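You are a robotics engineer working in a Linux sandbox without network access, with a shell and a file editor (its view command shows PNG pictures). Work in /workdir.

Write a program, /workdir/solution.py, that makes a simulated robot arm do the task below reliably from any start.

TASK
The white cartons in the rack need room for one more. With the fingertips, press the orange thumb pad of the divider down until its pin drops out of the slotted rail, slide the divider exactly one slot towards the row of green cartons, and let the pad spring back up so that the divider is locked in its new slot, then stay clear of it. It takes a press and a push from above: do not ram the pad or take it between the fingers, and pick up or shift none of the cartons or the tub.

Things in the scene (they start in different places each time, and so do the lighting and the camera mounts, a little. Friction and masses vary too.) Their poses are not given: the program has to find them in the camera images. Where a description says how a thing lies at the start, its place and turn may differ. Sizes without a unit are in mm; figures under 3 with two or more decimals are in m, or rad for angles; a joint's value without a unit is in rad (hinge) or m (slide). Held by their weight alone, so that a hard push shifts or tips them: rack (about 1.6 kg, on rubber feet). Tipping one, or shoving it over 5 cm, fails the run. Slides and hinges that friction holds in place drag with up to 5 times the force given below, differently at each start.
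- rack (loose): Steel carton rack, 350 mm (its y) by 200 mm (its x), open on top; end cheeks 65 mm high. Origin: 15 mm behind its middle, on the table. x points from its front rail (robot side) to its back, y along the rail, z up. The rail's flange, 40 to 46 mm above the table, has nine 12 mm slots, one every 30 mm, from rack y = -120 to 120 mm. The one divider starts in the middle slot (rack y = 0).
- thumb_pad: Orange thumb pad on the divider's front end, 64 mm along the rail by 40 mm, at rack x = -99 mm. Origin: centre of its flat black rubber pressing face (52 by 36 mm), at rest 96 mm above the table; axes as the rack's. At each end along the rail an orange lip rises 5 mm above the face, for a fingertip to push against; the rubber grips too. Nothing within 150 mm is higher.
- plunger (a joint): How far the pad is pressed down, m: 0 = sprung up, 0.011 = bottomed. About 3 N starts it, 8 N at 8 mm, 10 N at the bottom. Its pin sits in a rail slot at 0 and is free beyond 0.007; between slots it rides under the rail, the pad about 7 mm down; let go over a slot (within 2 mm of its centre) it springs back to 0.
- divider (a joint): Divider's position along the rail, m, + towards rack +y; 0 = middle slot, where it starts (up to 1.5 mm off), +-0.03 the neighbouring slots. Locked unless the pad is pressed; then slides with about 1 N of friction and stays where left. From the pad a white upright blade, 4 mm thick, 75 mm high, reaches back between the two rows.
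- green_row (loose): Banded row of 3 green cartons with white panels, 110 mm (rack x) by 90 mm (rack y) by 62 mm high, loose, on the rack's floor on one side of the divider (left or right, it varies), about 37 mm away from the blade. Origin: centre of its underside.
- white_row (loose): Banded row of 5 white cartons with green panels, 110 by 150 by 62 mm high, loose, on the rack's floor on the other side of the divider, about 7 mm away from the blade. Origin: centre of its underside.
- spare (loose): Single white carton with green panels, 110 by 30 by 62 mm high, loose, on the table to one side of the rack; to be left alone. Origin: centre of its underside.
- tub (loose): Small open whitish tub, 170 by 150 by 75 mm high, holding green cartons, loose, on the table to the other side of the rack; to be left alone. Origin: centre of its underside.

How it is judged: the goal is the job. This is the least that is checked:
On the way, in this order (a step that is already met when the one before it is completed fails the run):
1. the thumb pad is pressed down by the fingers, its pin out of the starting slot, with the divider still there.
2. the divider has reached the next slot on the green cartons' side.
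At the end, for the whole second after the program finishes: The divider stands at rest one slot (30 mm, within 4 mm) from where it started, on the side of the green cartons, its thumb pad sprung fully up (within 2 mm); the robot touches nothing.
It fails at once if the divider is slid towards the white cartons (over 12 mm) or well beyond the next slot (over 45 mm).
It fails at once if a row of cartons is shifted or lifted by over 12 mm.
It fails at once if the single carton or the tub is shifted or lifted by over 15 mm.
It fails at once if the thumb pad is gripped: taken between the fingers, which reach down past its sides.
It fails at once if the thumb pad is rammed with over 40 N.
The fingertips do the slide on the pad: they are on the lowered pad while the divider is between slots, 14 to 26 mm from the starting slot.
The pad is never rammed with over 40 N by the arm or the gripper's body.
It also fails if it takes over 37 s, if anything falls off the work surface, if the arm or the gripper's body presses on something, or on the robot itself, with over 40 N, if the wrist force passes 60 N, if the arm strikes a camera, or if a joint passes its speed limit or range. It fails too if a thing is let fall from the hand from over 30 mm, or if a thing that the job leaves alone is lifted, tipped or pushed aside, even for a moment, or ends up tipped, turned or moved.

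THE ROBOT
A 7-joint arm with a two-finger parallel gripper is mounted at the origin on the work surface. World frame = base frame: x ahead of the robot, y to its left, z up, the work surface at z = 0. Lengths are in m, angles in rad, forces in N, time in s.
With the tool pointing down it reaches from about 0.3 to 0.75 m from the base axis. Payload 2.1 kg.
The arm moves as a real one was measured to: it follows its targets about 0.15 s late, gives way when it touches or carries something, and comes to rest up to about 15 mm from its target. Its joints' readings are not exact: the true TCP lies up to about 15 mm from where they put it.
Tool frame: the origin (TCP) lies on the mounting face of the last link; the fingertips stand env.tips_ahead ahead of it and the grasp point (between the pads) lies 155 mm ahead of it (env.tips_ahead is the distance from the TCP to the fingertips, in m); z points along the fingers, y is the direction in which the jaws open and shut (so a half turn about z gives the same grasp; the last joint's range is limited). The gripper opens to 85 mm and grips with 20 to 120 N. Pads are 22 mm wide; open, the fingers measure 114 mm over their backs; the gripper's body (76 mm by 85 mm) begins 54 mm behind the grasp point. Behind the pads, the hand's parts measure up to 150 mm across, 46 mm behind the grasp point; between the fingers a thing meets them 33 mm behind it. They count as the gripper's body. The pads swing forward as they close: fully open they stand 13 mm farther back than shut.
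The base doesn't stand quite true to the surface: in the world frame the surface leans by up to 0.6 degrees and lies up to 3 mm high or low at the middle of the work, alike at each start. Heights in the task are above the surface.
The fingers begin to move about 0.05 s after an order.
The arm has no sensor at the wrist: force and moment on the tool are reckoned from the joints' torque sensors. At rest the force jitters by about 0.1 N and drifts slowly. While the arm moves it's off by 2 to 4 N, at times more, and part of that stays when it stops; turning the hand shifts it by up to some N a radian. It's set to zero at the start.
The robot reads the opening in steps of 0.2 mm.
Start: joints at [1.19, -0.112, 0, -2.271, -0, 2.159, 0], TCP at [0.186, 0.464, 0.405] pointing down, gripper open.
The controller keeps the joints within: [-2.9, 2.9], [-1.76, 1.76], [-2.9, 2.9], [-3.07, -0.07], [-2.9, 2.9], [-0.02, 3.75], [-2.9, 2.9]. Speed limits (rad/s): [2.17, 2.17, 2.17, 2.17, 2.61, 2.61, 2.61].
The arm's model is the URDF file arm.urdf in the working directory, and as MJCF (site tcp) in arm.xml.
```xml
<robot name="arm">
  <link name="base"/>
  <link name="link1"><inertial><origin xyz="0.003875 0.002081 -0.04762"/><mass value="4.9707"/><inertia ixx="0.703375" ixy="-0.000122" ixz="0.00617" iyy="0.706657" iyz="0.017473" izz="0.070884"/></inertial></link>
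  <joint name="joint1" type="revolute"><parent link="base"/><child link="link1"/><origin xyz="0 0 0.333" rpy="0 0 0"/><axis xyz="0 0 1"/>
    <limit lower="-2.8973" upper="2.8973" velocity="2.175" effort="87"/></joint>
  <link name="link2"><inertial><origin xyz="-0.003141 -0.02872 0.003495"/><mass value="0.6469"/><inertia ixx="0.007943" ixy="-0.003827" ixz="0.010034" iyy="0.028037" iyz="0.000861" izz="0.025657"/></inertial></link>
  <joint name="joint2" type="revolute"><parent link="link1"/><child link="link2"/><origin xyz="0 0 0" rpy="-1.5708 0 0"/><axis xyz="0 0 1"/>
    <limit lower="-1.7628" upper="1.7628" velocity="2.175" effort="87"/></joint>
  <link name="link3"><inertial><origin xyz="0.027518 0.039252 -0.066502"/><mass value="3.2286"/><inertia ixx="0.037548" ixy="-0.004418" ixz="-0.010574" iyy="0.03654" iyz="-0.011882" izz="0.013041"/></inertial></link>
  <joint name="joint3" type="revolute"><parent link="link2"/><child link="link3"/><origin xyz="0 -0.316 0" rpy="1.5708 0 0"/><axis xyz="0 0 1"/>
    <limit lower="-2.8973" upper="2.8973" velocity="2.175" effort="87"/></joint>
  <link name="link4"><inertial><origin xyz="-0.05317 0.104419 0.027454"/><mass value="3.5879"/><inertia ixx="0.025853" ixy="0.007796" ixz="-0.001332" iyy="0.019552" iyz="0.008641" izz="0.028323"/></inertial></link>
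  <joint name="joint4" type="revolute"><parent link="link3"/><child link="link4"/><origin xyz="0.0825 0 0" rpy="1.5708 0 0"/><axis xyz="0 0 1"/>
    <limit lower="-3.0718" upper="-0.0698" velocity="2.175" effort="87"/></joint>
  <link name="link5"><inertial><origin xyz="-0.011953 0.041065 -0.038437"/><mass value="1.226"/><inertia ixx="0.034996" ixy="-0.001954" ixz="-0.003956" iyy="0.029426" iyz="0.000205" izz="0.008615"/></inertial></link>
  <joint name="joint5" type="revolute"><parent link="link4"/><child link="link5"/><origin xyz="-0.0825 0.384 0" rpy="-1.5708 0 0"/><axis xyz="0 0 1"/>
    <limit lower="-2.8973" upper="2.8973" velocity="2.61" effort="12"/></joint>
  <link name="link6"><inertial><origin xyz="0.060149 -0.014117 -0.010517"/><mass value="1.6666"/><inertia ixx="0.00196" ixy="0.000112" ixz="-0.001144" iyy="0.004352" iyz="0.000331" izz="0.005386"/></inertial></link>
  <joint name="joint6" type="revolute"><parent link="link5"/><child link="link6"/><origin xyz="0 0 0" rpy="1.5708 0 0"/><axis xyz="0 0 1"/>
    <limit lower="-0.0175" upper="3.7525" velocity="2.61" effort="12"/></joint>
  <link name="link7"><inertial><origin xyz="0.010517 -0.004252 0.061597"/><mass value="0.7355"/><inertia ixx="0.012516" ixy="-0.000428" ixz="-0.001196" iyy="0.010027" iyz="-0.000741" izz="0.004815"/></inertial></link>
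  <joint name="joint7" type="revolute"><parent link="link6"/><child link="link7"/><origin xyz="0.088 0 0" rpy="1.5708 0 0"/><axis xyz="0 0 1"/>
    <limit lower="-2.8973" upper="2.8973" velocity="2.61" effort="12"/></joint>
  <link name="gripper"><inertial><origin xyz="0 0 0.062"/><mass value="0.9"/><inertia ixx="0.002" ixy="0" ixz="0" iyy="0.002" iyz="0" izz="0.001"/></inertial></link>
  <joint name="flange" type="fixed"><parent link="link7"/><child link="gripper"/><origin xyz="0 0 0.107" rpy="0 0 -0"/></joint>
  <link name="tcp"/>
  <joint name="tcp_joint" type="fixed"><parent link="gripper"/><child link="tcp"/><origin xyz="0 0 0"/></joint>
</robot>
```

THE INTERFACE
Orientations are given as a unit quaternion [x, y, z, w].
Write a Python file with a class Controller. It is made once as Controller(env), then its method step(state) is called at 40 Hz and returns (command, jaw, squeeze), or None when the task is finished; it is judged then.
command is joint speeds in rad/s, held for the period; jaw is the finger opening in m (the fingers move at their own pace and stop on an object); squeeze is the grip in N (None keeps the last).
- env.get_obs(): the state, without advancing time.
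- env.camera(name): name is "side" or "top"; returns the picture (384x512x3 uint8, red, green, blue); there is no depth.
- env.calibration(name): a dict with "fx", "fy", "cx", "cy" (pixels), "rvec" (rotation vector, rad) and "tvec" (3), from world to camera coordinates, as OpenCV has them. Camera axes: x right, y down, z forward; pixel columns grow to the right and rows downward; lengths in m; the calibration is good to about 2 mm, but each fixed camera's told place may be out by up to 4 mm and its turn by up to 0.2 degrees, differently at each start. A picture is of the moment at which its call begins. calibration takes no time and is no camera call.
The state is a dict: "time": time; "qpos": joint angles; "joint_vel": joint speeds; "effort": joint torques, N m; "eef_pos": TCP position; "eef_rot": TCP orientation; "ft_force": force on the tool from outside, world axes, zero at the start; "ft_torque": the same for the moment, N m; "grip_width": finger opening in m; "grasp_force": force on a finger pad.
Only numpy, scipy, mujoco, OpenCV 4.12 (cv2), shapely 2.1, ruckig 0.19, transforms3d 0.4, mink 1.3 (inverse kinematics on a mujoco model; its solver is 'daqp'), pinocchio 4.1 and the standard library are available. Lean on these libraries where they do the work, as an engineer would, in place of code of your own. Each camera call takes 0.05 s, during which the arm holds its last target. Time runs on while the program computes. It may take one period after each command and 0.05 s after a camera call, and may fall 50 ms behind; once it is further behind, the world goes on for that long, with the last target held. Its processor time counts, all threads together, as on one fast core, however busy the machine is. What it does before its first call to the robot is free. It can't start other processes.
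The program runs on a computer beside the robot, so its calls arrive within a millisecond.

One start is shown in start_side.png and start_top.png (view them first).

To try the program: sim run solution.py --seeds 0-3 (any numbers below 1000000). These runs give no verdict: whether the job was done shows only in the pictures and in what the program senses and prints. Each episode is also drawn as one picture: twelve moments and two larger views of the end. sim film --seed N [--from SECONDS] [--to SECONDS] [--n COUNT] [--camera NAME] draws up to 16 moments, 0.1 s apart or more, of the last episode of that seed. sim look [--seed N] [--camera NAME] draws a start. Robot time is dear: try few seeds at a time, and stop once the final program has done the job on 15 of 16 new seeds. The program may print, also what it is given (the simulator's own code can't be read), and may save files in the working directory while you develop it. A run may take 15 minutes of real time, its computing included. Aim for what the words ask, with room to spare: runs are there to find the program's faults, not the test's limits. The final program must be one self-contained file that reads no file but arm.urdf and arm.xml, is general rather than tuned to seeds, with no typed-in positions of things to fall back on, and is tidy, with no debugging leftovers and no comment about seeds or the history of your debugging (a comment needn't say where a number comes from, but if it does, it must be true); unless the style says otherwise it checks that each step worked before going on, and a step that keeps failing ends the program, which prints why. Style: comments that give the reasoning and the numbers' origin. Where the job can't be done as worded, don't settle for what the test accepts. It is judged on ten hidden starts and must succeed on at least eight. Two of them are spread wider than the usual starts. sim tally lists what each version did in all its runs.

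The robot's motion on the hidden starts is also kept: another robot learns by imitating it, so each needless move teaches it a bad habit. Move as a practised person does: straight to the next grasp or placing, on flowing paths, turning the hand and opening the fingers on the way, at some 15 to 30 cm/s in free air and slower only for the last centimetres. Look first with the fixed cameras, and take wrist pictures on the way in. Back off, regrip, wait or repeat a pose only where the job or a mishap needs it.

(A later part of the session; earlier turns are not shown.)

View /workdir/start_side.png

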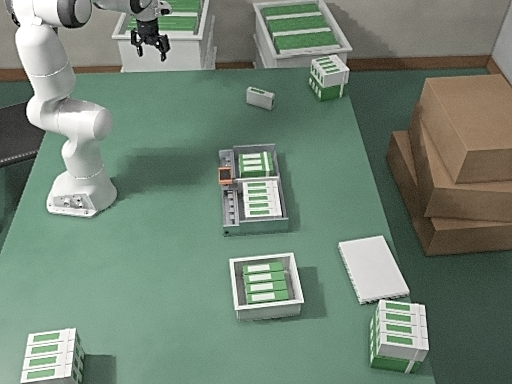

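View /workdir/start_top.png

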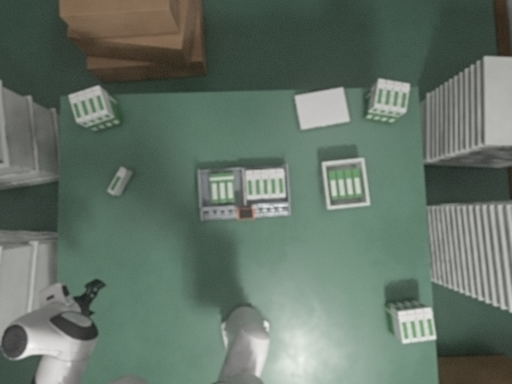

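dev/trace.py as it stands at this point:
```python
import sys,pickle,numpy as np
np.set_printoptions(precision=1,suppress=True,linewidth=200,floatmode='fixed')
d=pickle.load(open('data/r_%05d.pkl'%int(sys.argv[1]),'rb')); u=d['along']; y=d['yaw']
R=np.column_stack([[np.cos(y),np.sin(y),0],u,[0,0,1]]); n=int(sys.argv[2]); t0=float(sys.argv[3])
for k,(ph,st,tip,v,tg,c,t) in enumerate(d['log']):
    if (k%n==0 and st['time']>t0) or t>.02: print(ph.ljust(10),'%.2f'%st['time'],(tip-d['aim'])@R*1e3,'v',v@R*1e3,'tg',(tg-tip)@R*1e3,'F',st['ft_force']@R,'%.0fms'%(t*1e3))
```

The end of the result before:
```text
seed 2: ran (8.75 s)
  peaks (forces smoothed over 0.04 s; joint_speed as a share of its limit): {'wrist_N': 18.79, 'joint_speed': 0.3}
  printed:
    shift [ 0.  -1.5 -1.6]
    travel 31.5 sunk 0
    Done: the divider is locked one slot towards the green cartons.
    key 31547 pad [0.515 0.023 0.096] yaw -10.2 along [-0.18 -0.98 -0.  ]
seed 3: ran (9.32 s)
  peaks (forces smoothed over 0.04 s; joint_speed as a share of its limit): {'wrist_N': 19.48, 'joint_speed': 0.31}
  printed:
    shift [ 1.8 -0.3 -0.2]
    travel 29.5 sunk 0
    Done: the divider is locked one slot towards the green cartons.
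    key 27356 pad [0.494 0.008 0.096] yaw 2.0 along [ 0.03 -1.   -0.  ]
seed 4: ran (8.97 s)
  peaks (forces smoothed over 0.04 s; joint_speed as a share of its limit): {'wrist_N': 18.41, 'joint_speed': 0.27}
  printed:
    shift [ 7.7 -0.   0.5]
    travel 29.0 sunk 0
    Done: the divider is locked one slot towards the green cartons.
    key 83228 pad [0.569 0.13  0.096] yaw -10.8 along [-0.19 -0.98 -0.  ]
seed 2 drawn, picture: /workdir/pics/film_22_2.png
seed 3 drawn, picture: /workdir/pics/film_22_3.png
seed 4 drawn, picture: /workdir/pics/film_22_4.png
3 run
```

```bash
cd /workdir; python3 dev/trace.py 27356 3 0; python3 dev/trace.py 83228 3 2.2
```

View /workdir/pics/film_22_4.png

```text
approach   0.00 [-294.3 -466.6  134.8] v [-0.2  0.7 -0.7] tg [ 0.0  0.0 -0.0] F [0.0 0.0 0.0] 43ms
approach   0.17 [-294.3 -466.6  134.8] v [ 0.1  0.8 -0.1] tg [ 0.2  0.4 -0.0] F [-0.1 -0.1 -0.0] 0ms
approach   0.25 [-294.3 -466.6  134.8] v [-0.4  0.4 -0.2] tg [ 1.2  2.0 -0.0] F [-0.1 -0.1  0.1] 0ms
approach   0.33 [-294.3 -466.6  134.9] v [-0.3  0.0 -0.2] tg [ 3.6  5.8 -0.1] F [-0.0  0.1  0.1] 1ms
approach   0.40 [-294.1 -466.4  134.7] v [ 6.5  7.6 -4.5] tg [ 7.6 12.2  0.0] F [-0.4 -0.3  0.3] 0ms
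approach   0.47 [-292.6 -464.9  134.0] v [ 36.1  33.4 -17.1] tg [12.0 20.3  0.8] F [-1.2 -0.4  0.3] 0ms
approach   0.55 [-288.6 -461.0  132.4] v [ 73.0  74.1 -23.0] tg [15.4 28.9  2.7] F [-0.9 -0.5  0.0] 0ms
approach   0.62 [-281.8 -453.7  130.8] v [106.7 120.9 -18.0] tg [17.3 36.8  4.9] F [-1.5 -0.2 -1.3] 0ms
approach   0.70 [-272.9 -442.9  129.9] v [131.3 165.9  -5.5] tg [18.0 43.6  6.6] F [-0.4 -0.3 -1.4] 0ms
approach   0.78 [-262.5 -429.0  129.9] v [144.7 205.1   8.5] tg [17.8 48.5  7.3] F [-0.8 -1.1 -2.2] 0ms
approach   0.85 [-251.4 -412.3  130.9] v [149.6 238.7  16.5] tg [16.8 51.1  6.7] F [-0.9 -0.5 -1.9] 0ms
approach   0.93 [-240.3 -393.4  132.2] v [146.9 260.0  20.1] tg [15.5 50.9  5.2] F [-0.0  0.3 -2.3] 0ms
approach   1.00 [-229.6 -373.4  133.5] v [137.6 270.9  14.8] tg [14.5 48.7  3.3] F [ 0.1  0.2 -1.4] 0ms
approach   1.07 [-219.8 -353.1  134.3] v [124.9 266.6   7.0] tg [14.4 45.6  1.4] F [-0.4  0.4 -1.2] 0ms
approach   1.15 [-210.8 -333.5  134.4] v [115.4 254.5  -1.4] tg [15.5 42.6 -0.2] F [ 0.3  0.6 -1.3] 0ms
approach   1.23 [-202.3 -314.9  134.0] v [111.5 242.4  -9.8] tg [17.7 40.1 -1.6] F [-0.5  1.7 -1.3] 0ms
approach   1.30 [-193.8 -297.1  133.0] v [115.7 232.0 -15.5] tg [20.4 38.4 -2.5] F [ 0.1 -0.2 -1.3] 0ms
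approach   1.38 [-184.9 -279.8  131.6] v [123.2 226.7 -19.6] tg [23.2 37.3 -3.3] F [ 0.5  0.5 -0.8] 1ms
approach   1.45 [-175.3 -262.8  130.0] v [133.0 226.4 -21.5] tg [25.7 36.5 -4.0] F [-0.3  0.8 -0.9] 0ms
approach   1.52 [-165.1 -245.7  128.3] v [138.5 228.8 -22.1] tg [27.8 35.8 -4.8] F [ 0.1  1.7 -1.2] 0ms
approach   1.60 [-154.5 -228.6  127.0] v [146.2 228.8 -14.1] tg [29.7 35.2 -6.3] F [-0.5  1.4 -0.9] 0ms
approach   1.68 [-143.3 -211.5  125.9] v [150.3 226.1 -15.5] tg [31.0 34.7 -8.6] F [-0.9  0.4 -1.2] 0ms
approach   1.75 [-131.9 -194.6  124.4] v [152.4 226.1 -29.6] tg [ 31.9  34.4 -10.8] F [-0.0  1.6  0.2] 0ms
approach   1.82 [-120.6 -177.6  121.4] v [147.3 226.9 -50.7] tg [ 33.0  34.3 -12.1] F [-0.3  1.2 -0.7] 0ms
approach   1.90 [-109.8 -160.6  117.0] v [143.4 227.9 -64.0] tg [ 34.4  34.1 -12.2] F [-0.3  1.3 -1.4] 0ms
approach   1.98 [ -98.9 -143.6  112.2] v [148.5 224.2 -62.1] tg [ 35.7  34.0 -12.1] F [ 0.4  2.2 -1.3] 0ms
approach   2.05 [ -87.5 -126.9  107.8] v [156.1 220.7 -55.3] tg [ 36.5  34.3 -12.9] F [-0.5  1.9 -2.1] 0ms
approach   2.12 [ -75.7 -110.4  103.7] v [159.3 218.8 -55.3] tg [ 36.4  34.7 -14.9] F [-0.6  2.1 -1.3] 0ms
approach   2.20 [-63.7 -94.0  99.3] v [157.5 218.5 -63.3] tg [ 35.8  35.1 -17.9] F [-1.0  0.4 -1.4] 1ms
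approach   2.27 [-52.0 -77.6  94.1] v [153.2 217.5 -77.8] tg [ 34.7  34.7 -21.6] F [-0.1  1.9 -0.5] 0ms
approach   2.40 [-33.7 -50.7  82.3] v [ 138.3  211.6 -113.3] tg [ 25.4  21.7 -19.9] F [ 0.2  3.1 -0.5] 1ms
approach   2.48 [-25.1 -37.1  73.7] v [  93.0  142.6 -113.3] tg [ 23.4  18.5 -21.7] F [ 0.7  3.7 -1.9] 1ms
approach   2.55 [-18.4 -27.9  65.3] v [  86.3  109.7 -111.1] tg [ 21.5  16.5 -23.8] F [-0.0  2.2 -0.1] 0ms
approach   2.62 [-12.4 -20.0  56.6] v [  74.9  102.1 -123.2] tg [ 18.3  13.0 -24.6] F [-0.5  1.4 -0.4] 0ms
approach   2.70 [ -7.5 -12.7  46.8] v [  56.4   91.0 -136.6] tg [ 14.7   7.9 -22.4] F [-0.4  2.7 -1.8] 1ms
approach   2.77 [-4.0 -6.9 36.4] v [  37.5   61.1 -138.6] tg [ 11.5   2.7 -16.9] F [ 0.9  2.9 -0.5] 0ms
approach   2.85 [-1.8 -3.7 26.6] v [  22.7   24.8 -119.6] tg [ 9.2 -0.6 -9.5] F [ 1.1  3.0 -0.5] 0ms
approach   2.92 [-0.4 -2.9 19.0] v [ 15.1  -3.2 -80.1] tg [ 7.5 -1.5 -3.0] F [ 0.4  3.2 -1.7] 0ms
touch_down 3.00 [ 0.5 -3.7 14.7] v [  9.5 -14.9 -35.6] tg [ 6.1 -0.5  0.6] F [ 0.4  2.7 -2.0] 1ms
touch_down 3.08 [ 1.0 -4.6 13.4] v [ 4.6 -8.3 -1.0] tg [5.2 1.1 0.9] F [ 0.7  2.3 -1.5] 0ms
touch_down 3.15 [ 1.3 -4.9 13.6] v [2.6 1.8 2.9] tg [ 4.5  2.3 -1.1] F [ 0.7  2.6 -1.0] 0ms
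touch_down 3.23 [ 1.4 -4.7 13.6] v [-0.1  4.9  0.0] tg [ 4.1  3.1 -3.6] F [ 0.7  2.7 -1.0] 0ms
touch_down 3.30 [ 1.3 -4.1 13.6] v [-0.5 11.1 -1.7] tg [ 3.7  3.4 -6.7] F [ 0.5  2.6 -1.1] 1ms
touch_down 3.38 [ 1.2 -3.1 12.9] v [ -0.3  15.0 -15.8] tg [ 3.5  3.2 -9.7] F [ 0.2  2.5 -1.1] 0ms
touch_down 3.45 [ 1.2 -1.9 11.0] v [ -2.1  15.0 -36.3] tg [  3.3   2.5 -11.7] F [ 0.2  2.7 -0.6] 0ms
touch_down 3.52 [ 0.9 -0.9  7.6] v [ -6.2  13.0 -54.6] tg [  3.3   1.7 -12.2] F [ 0.6  2.8 -0.4] 0ms
touch_down 3.60 [ 0.5 -0.3  3.1] v [  0.5   5.2 -56.6] tg [  3.6   1.1 -11.3] F [-0.7  1.3  2.2] 0ms
press      3.67 [ 0.5 -0.3 -0.2] v [  0.2  -1.1 -32.7] tg [  3.6   1.2 -11.1] F [-2.5  2.3  3.7] 0ms
press      3.75 [ 0.5 -0.3 -2.1] v [  1.1  -1.1 -17.9] tg [  3.6   1.2 -11.8] F [-2.5  1.0  5.4] 0ms
press      3.83 [ 0.5 -0.3 -3.3] v [ -0.8  -0.3 -15.8] tg [  3.6   1.2 -12.8] F [-2.5  1.1  6.3] 0ms
press      3.90 [ 0.5 -0.4 -4.6] v [ -0.5  -0.6 -17.5] tg [  3.6   1.3 -13.6] F [-2.6  1.0  7.1] 0ms
press      3.98 [ 0.5 -0.4 -5.9] v [  1.3  -0.2 -17.5] tg [  3.6   1.3 -14.0] F [-2.6  0.4  7.9] 1ms
press      4.05 [ 0.5 -0.4 -7.3] v [  0.8  -0.6 -16.8] tg [  3.6   1.3 -14.2] F [-2.9  0.6  8.6] 0ms
slide      4.12 [ 0.5 -0.4 -8.2] v [ 2.3 -0.6  5.3] tg [  3.6   1.7 -13.2] F [-5.8  0.8 16.1] 0ms
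slide      4.20 [ 0.5 -0.4 -8.1] v [-0.5  0.1 -0.2] tg [  3.6   4.5 -12.7] F [-5.6  0.8 15.5] 1ms
slide      4.28 [ 0.5 -0.4 -8.1] v [-0.8  3.4 -0.9] tg [  3.6   9.3 -12.1] F [-5.4  0.1 15.4] 1ms
slide      4.35 [ 0.5 -0.0 -8.1] v [ 0.1  4.1 -0.0] tg [  3.6  14.2 -11.5] F [-5.9 -3.2 15.3] 0ms
slide      4.42 [ 0.5  1.3 -8.1] v [-0.8 34.2 -0.5] tg [  3.6  16.9 -11.0] F [-5.7 -4.2 15.1] 0ms
slide      4.50 [ 0.4  5.1 -8.1] v [-0.2 65.0  0.2] tg [  3.7  15.2 -10.7] F [-4.9 -3.8 14.1] 0ms
slide      4.58 [ 0.4 10.3 -8.1] v [-0.5 70.2  0.2] tg [  3.7  11.2 -11.0] F [-3.8 -3.2 11.5] 0ms
slide      4.65 [ 0.4 14.8 -8.0] v [-0.3 47.2  0.6] tg [  3.7   8.7 -11.9] F [-2.9 -3.6  9.6] 0ms
slide      4.72 [ 0.4 17.2 -8.0] v [-0.6 19.5 -0.9] tg [  3.7  10.0 -13.3] F [-2.9 -3.3  9.1] 0ms
slide      4.80 [ 0.3 18.3 -8.1] v [-0.3 13.6 -0.5] tg [  3.8  13.5 -14.2] F [-3.5 -4.3 11.0] 0ms
slide      4.88 [ 0.3 19.9 -8.2] v [-0.3 32.9 -1.1] tg [  3.8  15.8 -14.7] F [-3.6 -5.1 11.9] 1ms
slide      4.95 [ 0.2 23.3 -8.2] v [-1.3 57.1 -1.5] tg [  3.9  13.7 -15.1] F [-4.0 -4.2 11.9] 0ms
slide      5.03 [ 0.2 27.9 -8.3] v [-0.1 61.0 -0.0] tg [  3.9   7.2 -15.5] F [-3.0 -3.2 12.1] 0ms
slide      5.10 [ 0.1 31.6 -8.3] v [-0.1 33.2 -0.6] tg [  4.0   0.4 -15.7] F [-2.2 -1.9 13.1] 1ms
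slide      5.17 [ 0.1 32.3 -8.4] v [ 0.6 -9.3  0.1] tg [  4.0  -1.8 -15.8] F [-2.7 -0.0 13.1] 0ms
slide      5.25 [ 0.2 32.0 -8.4] v [ 0.0 -1.4 -0.2] tg [  3.9  -2.7 -15.9] F [-3.1  2.3 13.2] 1ms
slide      5.33 [ 0.2 32.0 -8.4] v [-0.5 -0.6 -0.5] tg [  3.9  -3.8 -15.9] F [-3.1  2.6 13.3] 0ms
slide      5.40 [ 0.2 32.0 -8.4] v [ 0.1 -0.6 -0.2] tg [  3.9  -4.9 -16.0] F [-3.2  3.4 13.4] 1ms
slide      5.47 [ 0.2 31.9 -8.3] v [ 0.4 -0.4  0.6] tg [  3.9  -5.9 -16.1] F [-3.3  4.2 13.3] 0ms
slide      5.55 [ 0.2 31.8 -8.4] v [-0.1 -0.5  0.2] tg [  3.9  -6.9 -16.1] F [-3.2  5.0 13.4] 0ms
slide      5.62 [ 0.2 31.7 -8.4] v [-0.8 -1.4 -0.3] tg [  3.9  -7.9 -16.1] F [-3.2  5.6 13.4] 0ms
slide      5.70 [ 0.2 31.7 -8.4] v [ 0.1 -0.0 -0.3] tg [  3.9  -8.8 -16.1] F [-3.3  6.2 13.5] 0ms
slide      5.78 [ 0.2 31.6 -8.4] v [ 0.4 -3.5 -0.1] tg [  3.9  -9.5 -16.1] F [-3.2  6.6 13.7] 0ms
slide      5.85 [ 0.2 31.1 -8.4] v [-0.3 -8.3 -0.5] tg [  3.9  -9.5 -15.9] F [-3.7  6.7 14.2] 0ms
slide      5.92 [ 0.2 30.4 -8.4] v [ -0.6 -10.1  -0.7] tg [  3.9  -8.6 -15.6] F [-4.9  6.6 14.8] 0ms
slide      6.00 [ 0.3 29.8 -8.4] v [ 1.0 -5.9  0.3] tg [  3.8  -7.6 -15.0] F [-5.3  6.6 15.7] 0ms
release    6.08 [ 0.3 29.6 -8.4] v [ 0.1 -0.0 -0.0] tg [  3.8  -7.4 -13.7] F [-5.5  6.4 16.1] 1ms
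release    6.15 [ 0.3 29.6 -8.4] v [ 0.2  1.3 -0.3] tg [ 3.8 -7.4 -9.5] F [-5.5  6.1 16.0] 0ms
release    6.22 [ 0.3 29.6 -8.4] v [ 1.2 -0.6  2.4] tg [ 3.8 -7.4 -4.8] F [-5.2  6.3 14.8] 0ms
release    6.30 [ 0.4 29.6 -8.1] v [ 0.1 -0.1  1.3] tg [ 3.7 -7.4 -0.4] F [-4.2  6.4 10.2] 0ms
release    6.38 [ 0.6 29.6 -7.8] v [ 1.2 -0.3  6.0] tg [ 3.5 -7.4  3.8] F [-4.7  6.0  7.8] 0ms
release    6.45 [ 0.8 29.6 -6.8] v [-0.0  0.3 18.5] tg [ 3.3 -7.5  6.6] F [-7.4  6.1  7.5] 0ms
release    6.53 [ 0.8 29.6 -4.8] v [-0.7  0.6 34.2] tg [ 3.3 -7.5  7.6] F [-7.3  6.2  6.4] 0ms
release    6.60 [ 1.4 29.4 -1.8] v [16.4 -8.8 45.0] tg [ 2.7 -7.2  6.7] F [-5.2  4.6  5.3] 1ms
release    6.67 [ 2.9 28.5  1.5] v [ 19.9 -14.9  39.5] tg [ 1.2 -6.4  5.6] F [-3.2  4.2  4.1] 1ms
release    6.75 [ 4.1 27.4  3.8] v [ 12.1 -25.0  20.0] tg [-0.0 -5.2  6.3] F [ 0.0  2.3 -0.0] 0ms
release    6.83 [ 4.7 25.2  4.6] v [  4.4 -29.7   2.7] tg [-0.6 -3.0  9.9] F [-0.5  2.2 -1.1] 0ms
release    6.90 [ 5.4 23.6  5.1] v [ 13.9 -11.9  14.0] tg [-1.3 -1.4 13.5] F [-0.8  1.7 -1.7] 0ms
release    6.97 [ 7.0 23.3  7.1] v [24.4  3.6 38.2] tg [-2.9 -1.1 14.4] F [-0.9  2.1 -1.7] 0ms
rise       7.05 [ 8.5 23.4 10.6] v [13.6  1.5 53.2] tg [-4.2 -1.2 14.6] F [-0.3  2.6 -1.3] 0ms
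rise       7.12 [ 9.1 23.4 14.7] v [ 3.7  2.0 56.0] tg [-4.8 -1.2 15.2] F [-0.1  3.1 -1.9] 0ms
rise       7.20 [ 9.1 23.4 18.9] v [-0.7  0.4 56.6] tg [-4.6 -1.2 17.6] F [ 0.5  2.4 -1.4] 0ms
rise       7.28 [ 9.1 23.5 23.4] v [ 0.2  0.4 63.6] tg [-4.3 -1.2 21.8] F [ 0.1  2.6 -2.0] 0ms
rise       7.35 [ 9.4 23.5 28.9] v [ 7.2  1.6 84.7] tg [-4.3 -1.2 26.2] F [-0.5  2.4 -2.6] 0ms
rise       7.42 [10.1 23.5 36.2] v [ 11.0   1.6 111.9] tg [-4.8 -1.2 28.7] F [-0.5  2.0 -2.9] 0ms
rise       7.50 [11.0 23.6 45.7] v [ 11.8   1.3 137.0] tg [-5.7 -1.3 27.8] F [ 0.5  2.7 -2.7] 0ms
rise       7.58 [11.7 23.6 56.3] v [  5.1   0.0 144.9] tg [-6.6 -1.3 23.0] F [ 1.0  3.1 -1.7] 1ms
rise       7.65 [11.7 23.6 66.8] v [ -4.8   1.0 130.1] tg [-6.9 -1.4 14.8] F [ 1.2  2.2 -0.8] 0ms
rise       7.72 [11.0 23.6 75.1] v [-13.8  -0.2  90.4] tg [-6.2 -1.3  6.0] F [ 0.6  2.4 -0.3] 0ms
rise       7.80 [ 9.8 23.5 79.9] v [-15.1  -1.2  39.3] tg [-4.9 -1.2 -0.8] F [ 0.1  2.1 -1.0] 0ms
rise       7.88 [ 9.1 23.5 81.2] v [-4.8  0.5 -5.6] tg [-4.1 -1.2 -2.1] F [ 0.5  2.0 -1.1] 0ms
rise       7.95 [ 8.6 23.4 80.4] v [ -6.0   0.6 -12.7] tg [-3.7 -1.2 -1.3] F [ 0.6  2.0 -1.5] 0ms
approach   0.00 [-446.3 -255.9  134.1] v [0.5 0.1 0.4] tg [ 0.0  0.0 -0.0] F [0.0 0.0 0.0] 43ms
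approach   2.33 [-43.2 -18.8  73.2] v [ 159.8  101.2 -119.5] tg [ 27.9   2.8 -19.8] F [ 1.0 -3.9  1.1] 0ms
approach   2.40 [-33.0 -13.1  64.7] v [ 119.9   53.5 -108.5] tg [ 25.8   0.7 -21.6] F [ 0.7 -4.9  0.8] 0ms
approach   2.48 [-24.6  -9.7  56.4] v [ 105.7   40.0 -114.5] tg [ 22.9  -0.6 -22.8] F [ 0.2 -5.8  0.8] 0ms
approach   2.55 [-17.3  -6.9  47.3] v [  90.6   35.3 -129.1] tg [ 19.0  -2.4 -21.4] F [-0.1 -5.3  0.4] 0ms
approach   2.62 [-11.2  -4.6  37.4] v [  70.0   23.7 -133.4] tg [ 14.9  -4.4 -16.6] F [ 0.1 -5.5  0.5] 0ms
approach   2.70 [-6.7 -3.4 28.0] v [  48.8    8.1 -117.9] tg [11.3 -5.4 -9.7] F [-0.2 -5.6  0.2] 0ms
approach   2.77 [-3.6 -3.4 20.4] v [ 31.9  -7.8 -81.1] tg [ 8.4 -5.1 -3.4] F [-0.3 -5.7 -0.2] 0ms
touch_down 2.85 [-1.7 -4.2 15.9] v [ 18.9 -12.5 -38.6] tg [ 6.3 -3.7  0.2] F [ 0.7 -5.9  0.0] 0ms
touch_down 2.92 [-0.8 -4.9 14.3] v [ 8.0 -5.7 -4.3] tg [ 5.0 -2.1  0.5] F [ 0.6 -6.0  0.5] 1ms
touch_down 3.00 [-0.4 -5.0 14.5] v [ 4.8 -0.1  2.7] tg [ 4.5 -0.9 -1.5] F [ 0.5 -5.6  0.8] 1ms
touch_down 3.08 [-0.2 -4.7 14.5] v [4.6 6.0 0.7] tg [ 4.2 -0.2 -4.2] F [ 0.2 -5.5  0.6] 0ms
touch_down 3.15 [ 0.1 -4.0 14.3] v [ 2.0 12.1 -6.5] tg [ 3.8  0.0 -7.3] F [-0.1 -5.8  1.2] 0ms
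touch_down 3.23 [ 0.2 -3.0 13.2] v [  2.5  14.5 -23.3] tg [ 3.6 -0.3 -9.9] F [ 0.7 -5.8  1.1] 1ms
touch_down 3.30 [ 0.4 -2.0 10.8] v [  2.4  11.7 -43.1] tg [  3.2  -0.8 -11.4] F [ 0.8 -6.0  1.8] 0ms
touch_down 3.38 [ 0.5 -1.1  6.9] v [  0.5   9.7 -57.6] tg [  3.0  -1.4 -11.3] F [ 1.5 -6.0  1.6] 0ms
press      3.45 [ 0.5 -0.7  2.8] v [ -1.0  -4.3 -43.1] tg [  2.9  -1.6 -10.4] F [ 0.9 -5.8  5.3] 0ms
press      3.52 [ 0.5 -0.8  0.4] v [ -0.2   1.0 -20.6] tg [  2.9  -1.5 -10.9] F [ 0.3 -5.6  6.7] 0ms
press      3.60 [ 0.4 -0.8 -0.8] v [ -0.5  -0.6 -12.5] tg [  3.0  -1.5 -12.2] F [ 0.6 -5.6  7.6] 0ms
press      3.67 [ 0.4 -0.8 -1.8] v [ -0.0  -0.5 -14.6] tg [  3.0  -1.5 -13.5] F [ 0.4 -6.2  8.0] 0ms
press      3.75 [ 0.4 -0.9 -3.1] v [ -0.3  -2.1 -18.6] tg [  3.0  -1.5 -14.2] F [-0.3 -5.9  9.1] 0ms
press      3.83 [ 0.4 -0.9 -4.6] v [  0.7  -0.3 -20.0] tg [  3.0  -1.5 -14.5] F [-0.8 -6.1 10.2] 0ms
press      3.90 [ 0.4 -0.9 -6.1] v [ -0.2  -0.1 -18.6] tg [  3.0  -1.4 -14.6] F [-1.0 -6.2 10.1] 0ms
slide      3.98 [ 0.4 -1.0 -7.0] v [ 0.6 -1.7  4.3] tg [  3.1  -1.0 -14.2] F [-3.1 -4.9 15.7] 0ms
slide      4.05 [ 0.4 -1.0 -7.0] v [-0.3  0.6 -0.5] tg [  3.0   1.7 -14.2] F [-2.9 -5.1 15.4] 1ms
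slide      4.12 [ 0.4 -0.9 -7.0] v [ 0.3  2.2 -1.1] tg [  3.0   6.6 -14.1] F [-3.5 -6.1 16.0] 0ms
slide      4.20 [ 0.4 -0.6 -7.0] v [1.5 3.8 0.3] tg [  3.0  11.6 -13.8] F [-4.4 -8.5 16.9] 1ms
slide      4.28 [ 0.5  0.1 -7.1] v [ 0.1 18.5  0.2] tg [  2.9  15.7 -13.1] F [-5.2 -9.9 17.8] 1ms
slide      4.35 [ 0.5  2.8 -7.1] v [ 0.2 53.5  0.4] tg [  2.9  15.8 -12.5] F [-5.2 -9.7 17.2] 0ms
slide      4.42 [ 0.5  7.6 -7.1] v [-0.9 72.4 -1.1] tg [  2.9  12.3 -12.3] F [ -5.2 -10.1  16.3] 0ms
slide      4.50 [ 0.5 12.7 -7.1] v [-0.7 59.4 -1.1] tg [  2.9   8.8 -12.4] F [-4.6 -9.0 14.8] 0ms
slide      4.58 [ 0.5 16.1 -7.2] v [ 0.1 31.3 -0.1] tg [  2.9   8.3 -12.6] F [-4.9 -9.0 15.0] 0ms
slide      4.65 [ 0.5 17.6 -7.2] v [-0.1 13.4 -0.3] tg [  3.0  11.1 -12.7] F [-4.7 -9.4 15.3] 0ms
slide      4.72 [ 0.5 18.9 -7.2] v [ 0.3 19.9  0.5] tg [  3.0  14.3 -12.7] F [ -4.9 -10.1  15.8] 0ms
slide      4.80 [ 0.5 21.4 -7.3] v [ 0.1 45.4 -0.0] tg [  2.9  14.3 -12.5] F [-4.8 -9.5 16.2] 1ms
slide      4.88 [ 0.5 25.5 -7.3] v [ 0.7 61.3  0.4] tg [  3.0   9.6 -12.2] F [-4.6 -9.9 15.9] 1ms
slide      4.95 [ 0.5 29.8 -7.3] v [ 0.2 50.9  0.0] tg [  3.0   2.3 -12.3] F [-5.0 -9.1 15.1] 0ms
slide      5.03 [ 0.4 32.0 -7.3] v [-0.7  6.5  0.0] tg [  3.0  -2.4 -12.6] F [-4.4 -8.6 14.0] 0ms
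slide      5.10 [ 0.3 31.6 -7.3] v [0.9 1.1 0.9] tg [  3.1  -3.2 -13.2] F [-3.2 -5.0 13.7] 0ms
slide      5.17 [ 0.3 31.6 -7.3] v [ 0.3  0.9 -0.6] tg [  3.1  -4.4 -13.7] F [-3.2 -4.7 13.7] 0ms
slide      5.25 [ 0.3 31.5 -7.3] v [ 0.2 -0.4  0.0] tg [  3.1  -5.6 -14.3] F [-3.0 -4.0 13.6] 0ms
slide      5.33 [ 0.3 31.5 -7.3] v [-0.4 -2.1 -0.2] tg [  3.1  -6.7 -14.9] F [-2.7 -3.5 13.6] 0ms
slide      5.40 [ 0.3 31.2 -7.3] v [-0.5 -6.1  0.0] tg [  3.1  -7.3 -15.6] F [-2.4 -3.5 13.2] 0ms
slide      5.47 [ 0.2 30.5 -7.3] v [ -0.4 -11.3  -0.4] tg [  3.2  -6.9 -16.3] F [-1.8 -3.2 13.3] 0ms
slide      5.55 [ 0.2 29.7 -7.3] v [  0.2 -10.6  -0.4] tg [  3.2  -5.7 -16.8] F [-2.3 -3.0 14.2] 0ms
slide      5.62 [ 0.2 29.0 -7.3] v [ 0.3 -4.9  0.2] tg [  3.2  -4.6 -17.1] F [-2.5 -3.2 14.4] 0ms
release    5.70 [ 0.2 28.9 -7.3] v [-0.8 -0.8 -0.7] tg [  3.2  -4.5 -15.8] F [-2.8 -3.2 15.0] 1ms
release    5.78 [ 0.2 28.9 -7.4] v [-0.4 -1.2  0.2] tg [  3.2  -4.5 -11.5] F [-3.0 -3.1 15.2] 0ms
release    5.85 [ 0.2 28.9 -7.4] v [0.4 0.1 0.3] tg [ 3.2 -4.5 -6.8] F [-3.0 -3.2 15.3] 1ms
release    5.92 [ 0.3 28.9 -7.2] v [ 0.0 -0.9  2.1] tg [ 3.1 -4.4 -2.5] F [-2.4 -3.2 11.2] 0ms
release    6.00 [ 0.4 28.9 -6.9] v [ 1.3 -0.2  5.9] tg [ 3.0 -4.4  1.8] F [-2.5 -3.3  8.9] 0ms
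release    6.08 [ 0.8 28.6 -5.8] v [ 3.1 -5.7 18.9] tg [ 2.6 -4.2  4.6] F [-6.2 -2.5  8.0] 0ms
release    6.15 [ 0.9 27.9 -4.0] v [ -0.5 -11.0  28.7] tg [ 2.5 -3.5  5.9] F [-6.6 -2.4  6.3] 0ms
release    6.22 [ 1.5 27.2 -1.3] v [10.7 -6.6 38.1] tg [ 1.9 -2.7  5.8] F [-4.8 -2.6  6.3] 1ms
release    6.30 [ 2.4 26.8  1.1] v [ 9.2 -2.4 24.7] tg [ 1.0 -2.3  6.2] F [-1.4 -2.7  3.3] 1ms
release    6.38 [ 3.1 26.5  2.8] v [ 6.7 -3.5 20.5] tg [ 0.4 -2.1  8.0] F [-2.4 -2.5  3.6] 0ms
release    6.45 [ 3.7 26.3  4.5] v [11.5 -6.2 24.8] tg [-0.3 -1.8  9.6] F [-1.7 -3.7  1.7] 0ms
release    6.53 [ 4.6 25.6  6.4] v [ 13.5 -10.5  25.7] tg [-1.2 -1.2 11.0] F [ 0.1 -4.9  0.3] 0ms
release    6.60 [ 5.8 24.8  8.5] v [16.7 -9.8 32.7] tg [-2.4 -0.4 11.8] F [ 0.2 -5.0  0.5] 0ms
rise       6.67 [ 7.1 24.2 11.2] v [16.9 -7.3 39.5] tg [-3.6  0.2 12.1] F [ 1.0 -4.7 -0.2] 0ms
rise       6.75 [ 8.1 23.8 14.2] v [ 7.8 -3.1 39.8] tg [-4.6  0.6 13.1] F [ 1.6 -4.8 -0.0] 0ms
rise       6.83 [ 8.4 23.6 17.3] v [ 2.3 -1.0 43.7] tg [-5.0  0.7 16.1] F [ 1.3 -5.5  0.1] 0ms
rise       6.90 [ 8.5 23.6 20.9] v [ 1.8  0.1 54.3] tg [-5.1  0.6 21.0] F [ 1.7 -5.0 -0.7] 0ms
rise       6.97 [ 8.7 23.5 25.8] v [ 4.6 -3.4 78.6] tg [-5.4  0.7 26.0] F [ 1.5 -4.2 -1.7] 1ms
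rise       7.05 [ 9.2 23.3 32.9] v [  7.4  -4.3 111.9] tg [-6.0  0.8 29.1] F [ 0.4 -5.4 -1.0] 0ms
rise       7.12 [ 9.8 23.0 42.5] v [  6.6  -3.2 141.3] tg [-6.8  1.2 28.6] F [ 1.2 -5.5 -1.1] 0ms
rise       7.20 [10.1 22.8 53.6] v [  1.3  -1.8 154.3] tg [-7.3  1.4 24.0] F [ 1.7 -5.4 -0.9] 0ms
rise       7.28 [ 9.9 22.8 64.7] v [ -8.0   1.6 139.0] tg [-7.4  1.5 15.9] F [ 1.4 -5.7  0.4] 0ms
rise       7.35 [ 9.0 23.1 73.8] v [-15.4   4.8 100.0] tg [-6.6  1.2  6.6] F [ 0.9 -6.5  0.4] 0ms
rise       7.42 [ 7.7 23.5 79.2] v [-14.9   6.0  46.0] tg [-5.2  0.7 -0.8] F [ 0.2 -5.9  0.3] 0ms
rise       7.50 [ 7.0 23.7 80.7] v [-5.0  0.1 -6.0] tg [-4.3  0.4 -3.1] F [ 0.2 -5.6 -0.3] 0ms
rise       7.58 [ 6.5 23.9 79.8] v [ -5.7   2.4 -18.4] tg [-3.9  0.3 -2.2] F [ 0.4 -5.7 -1.0] 0ms
```

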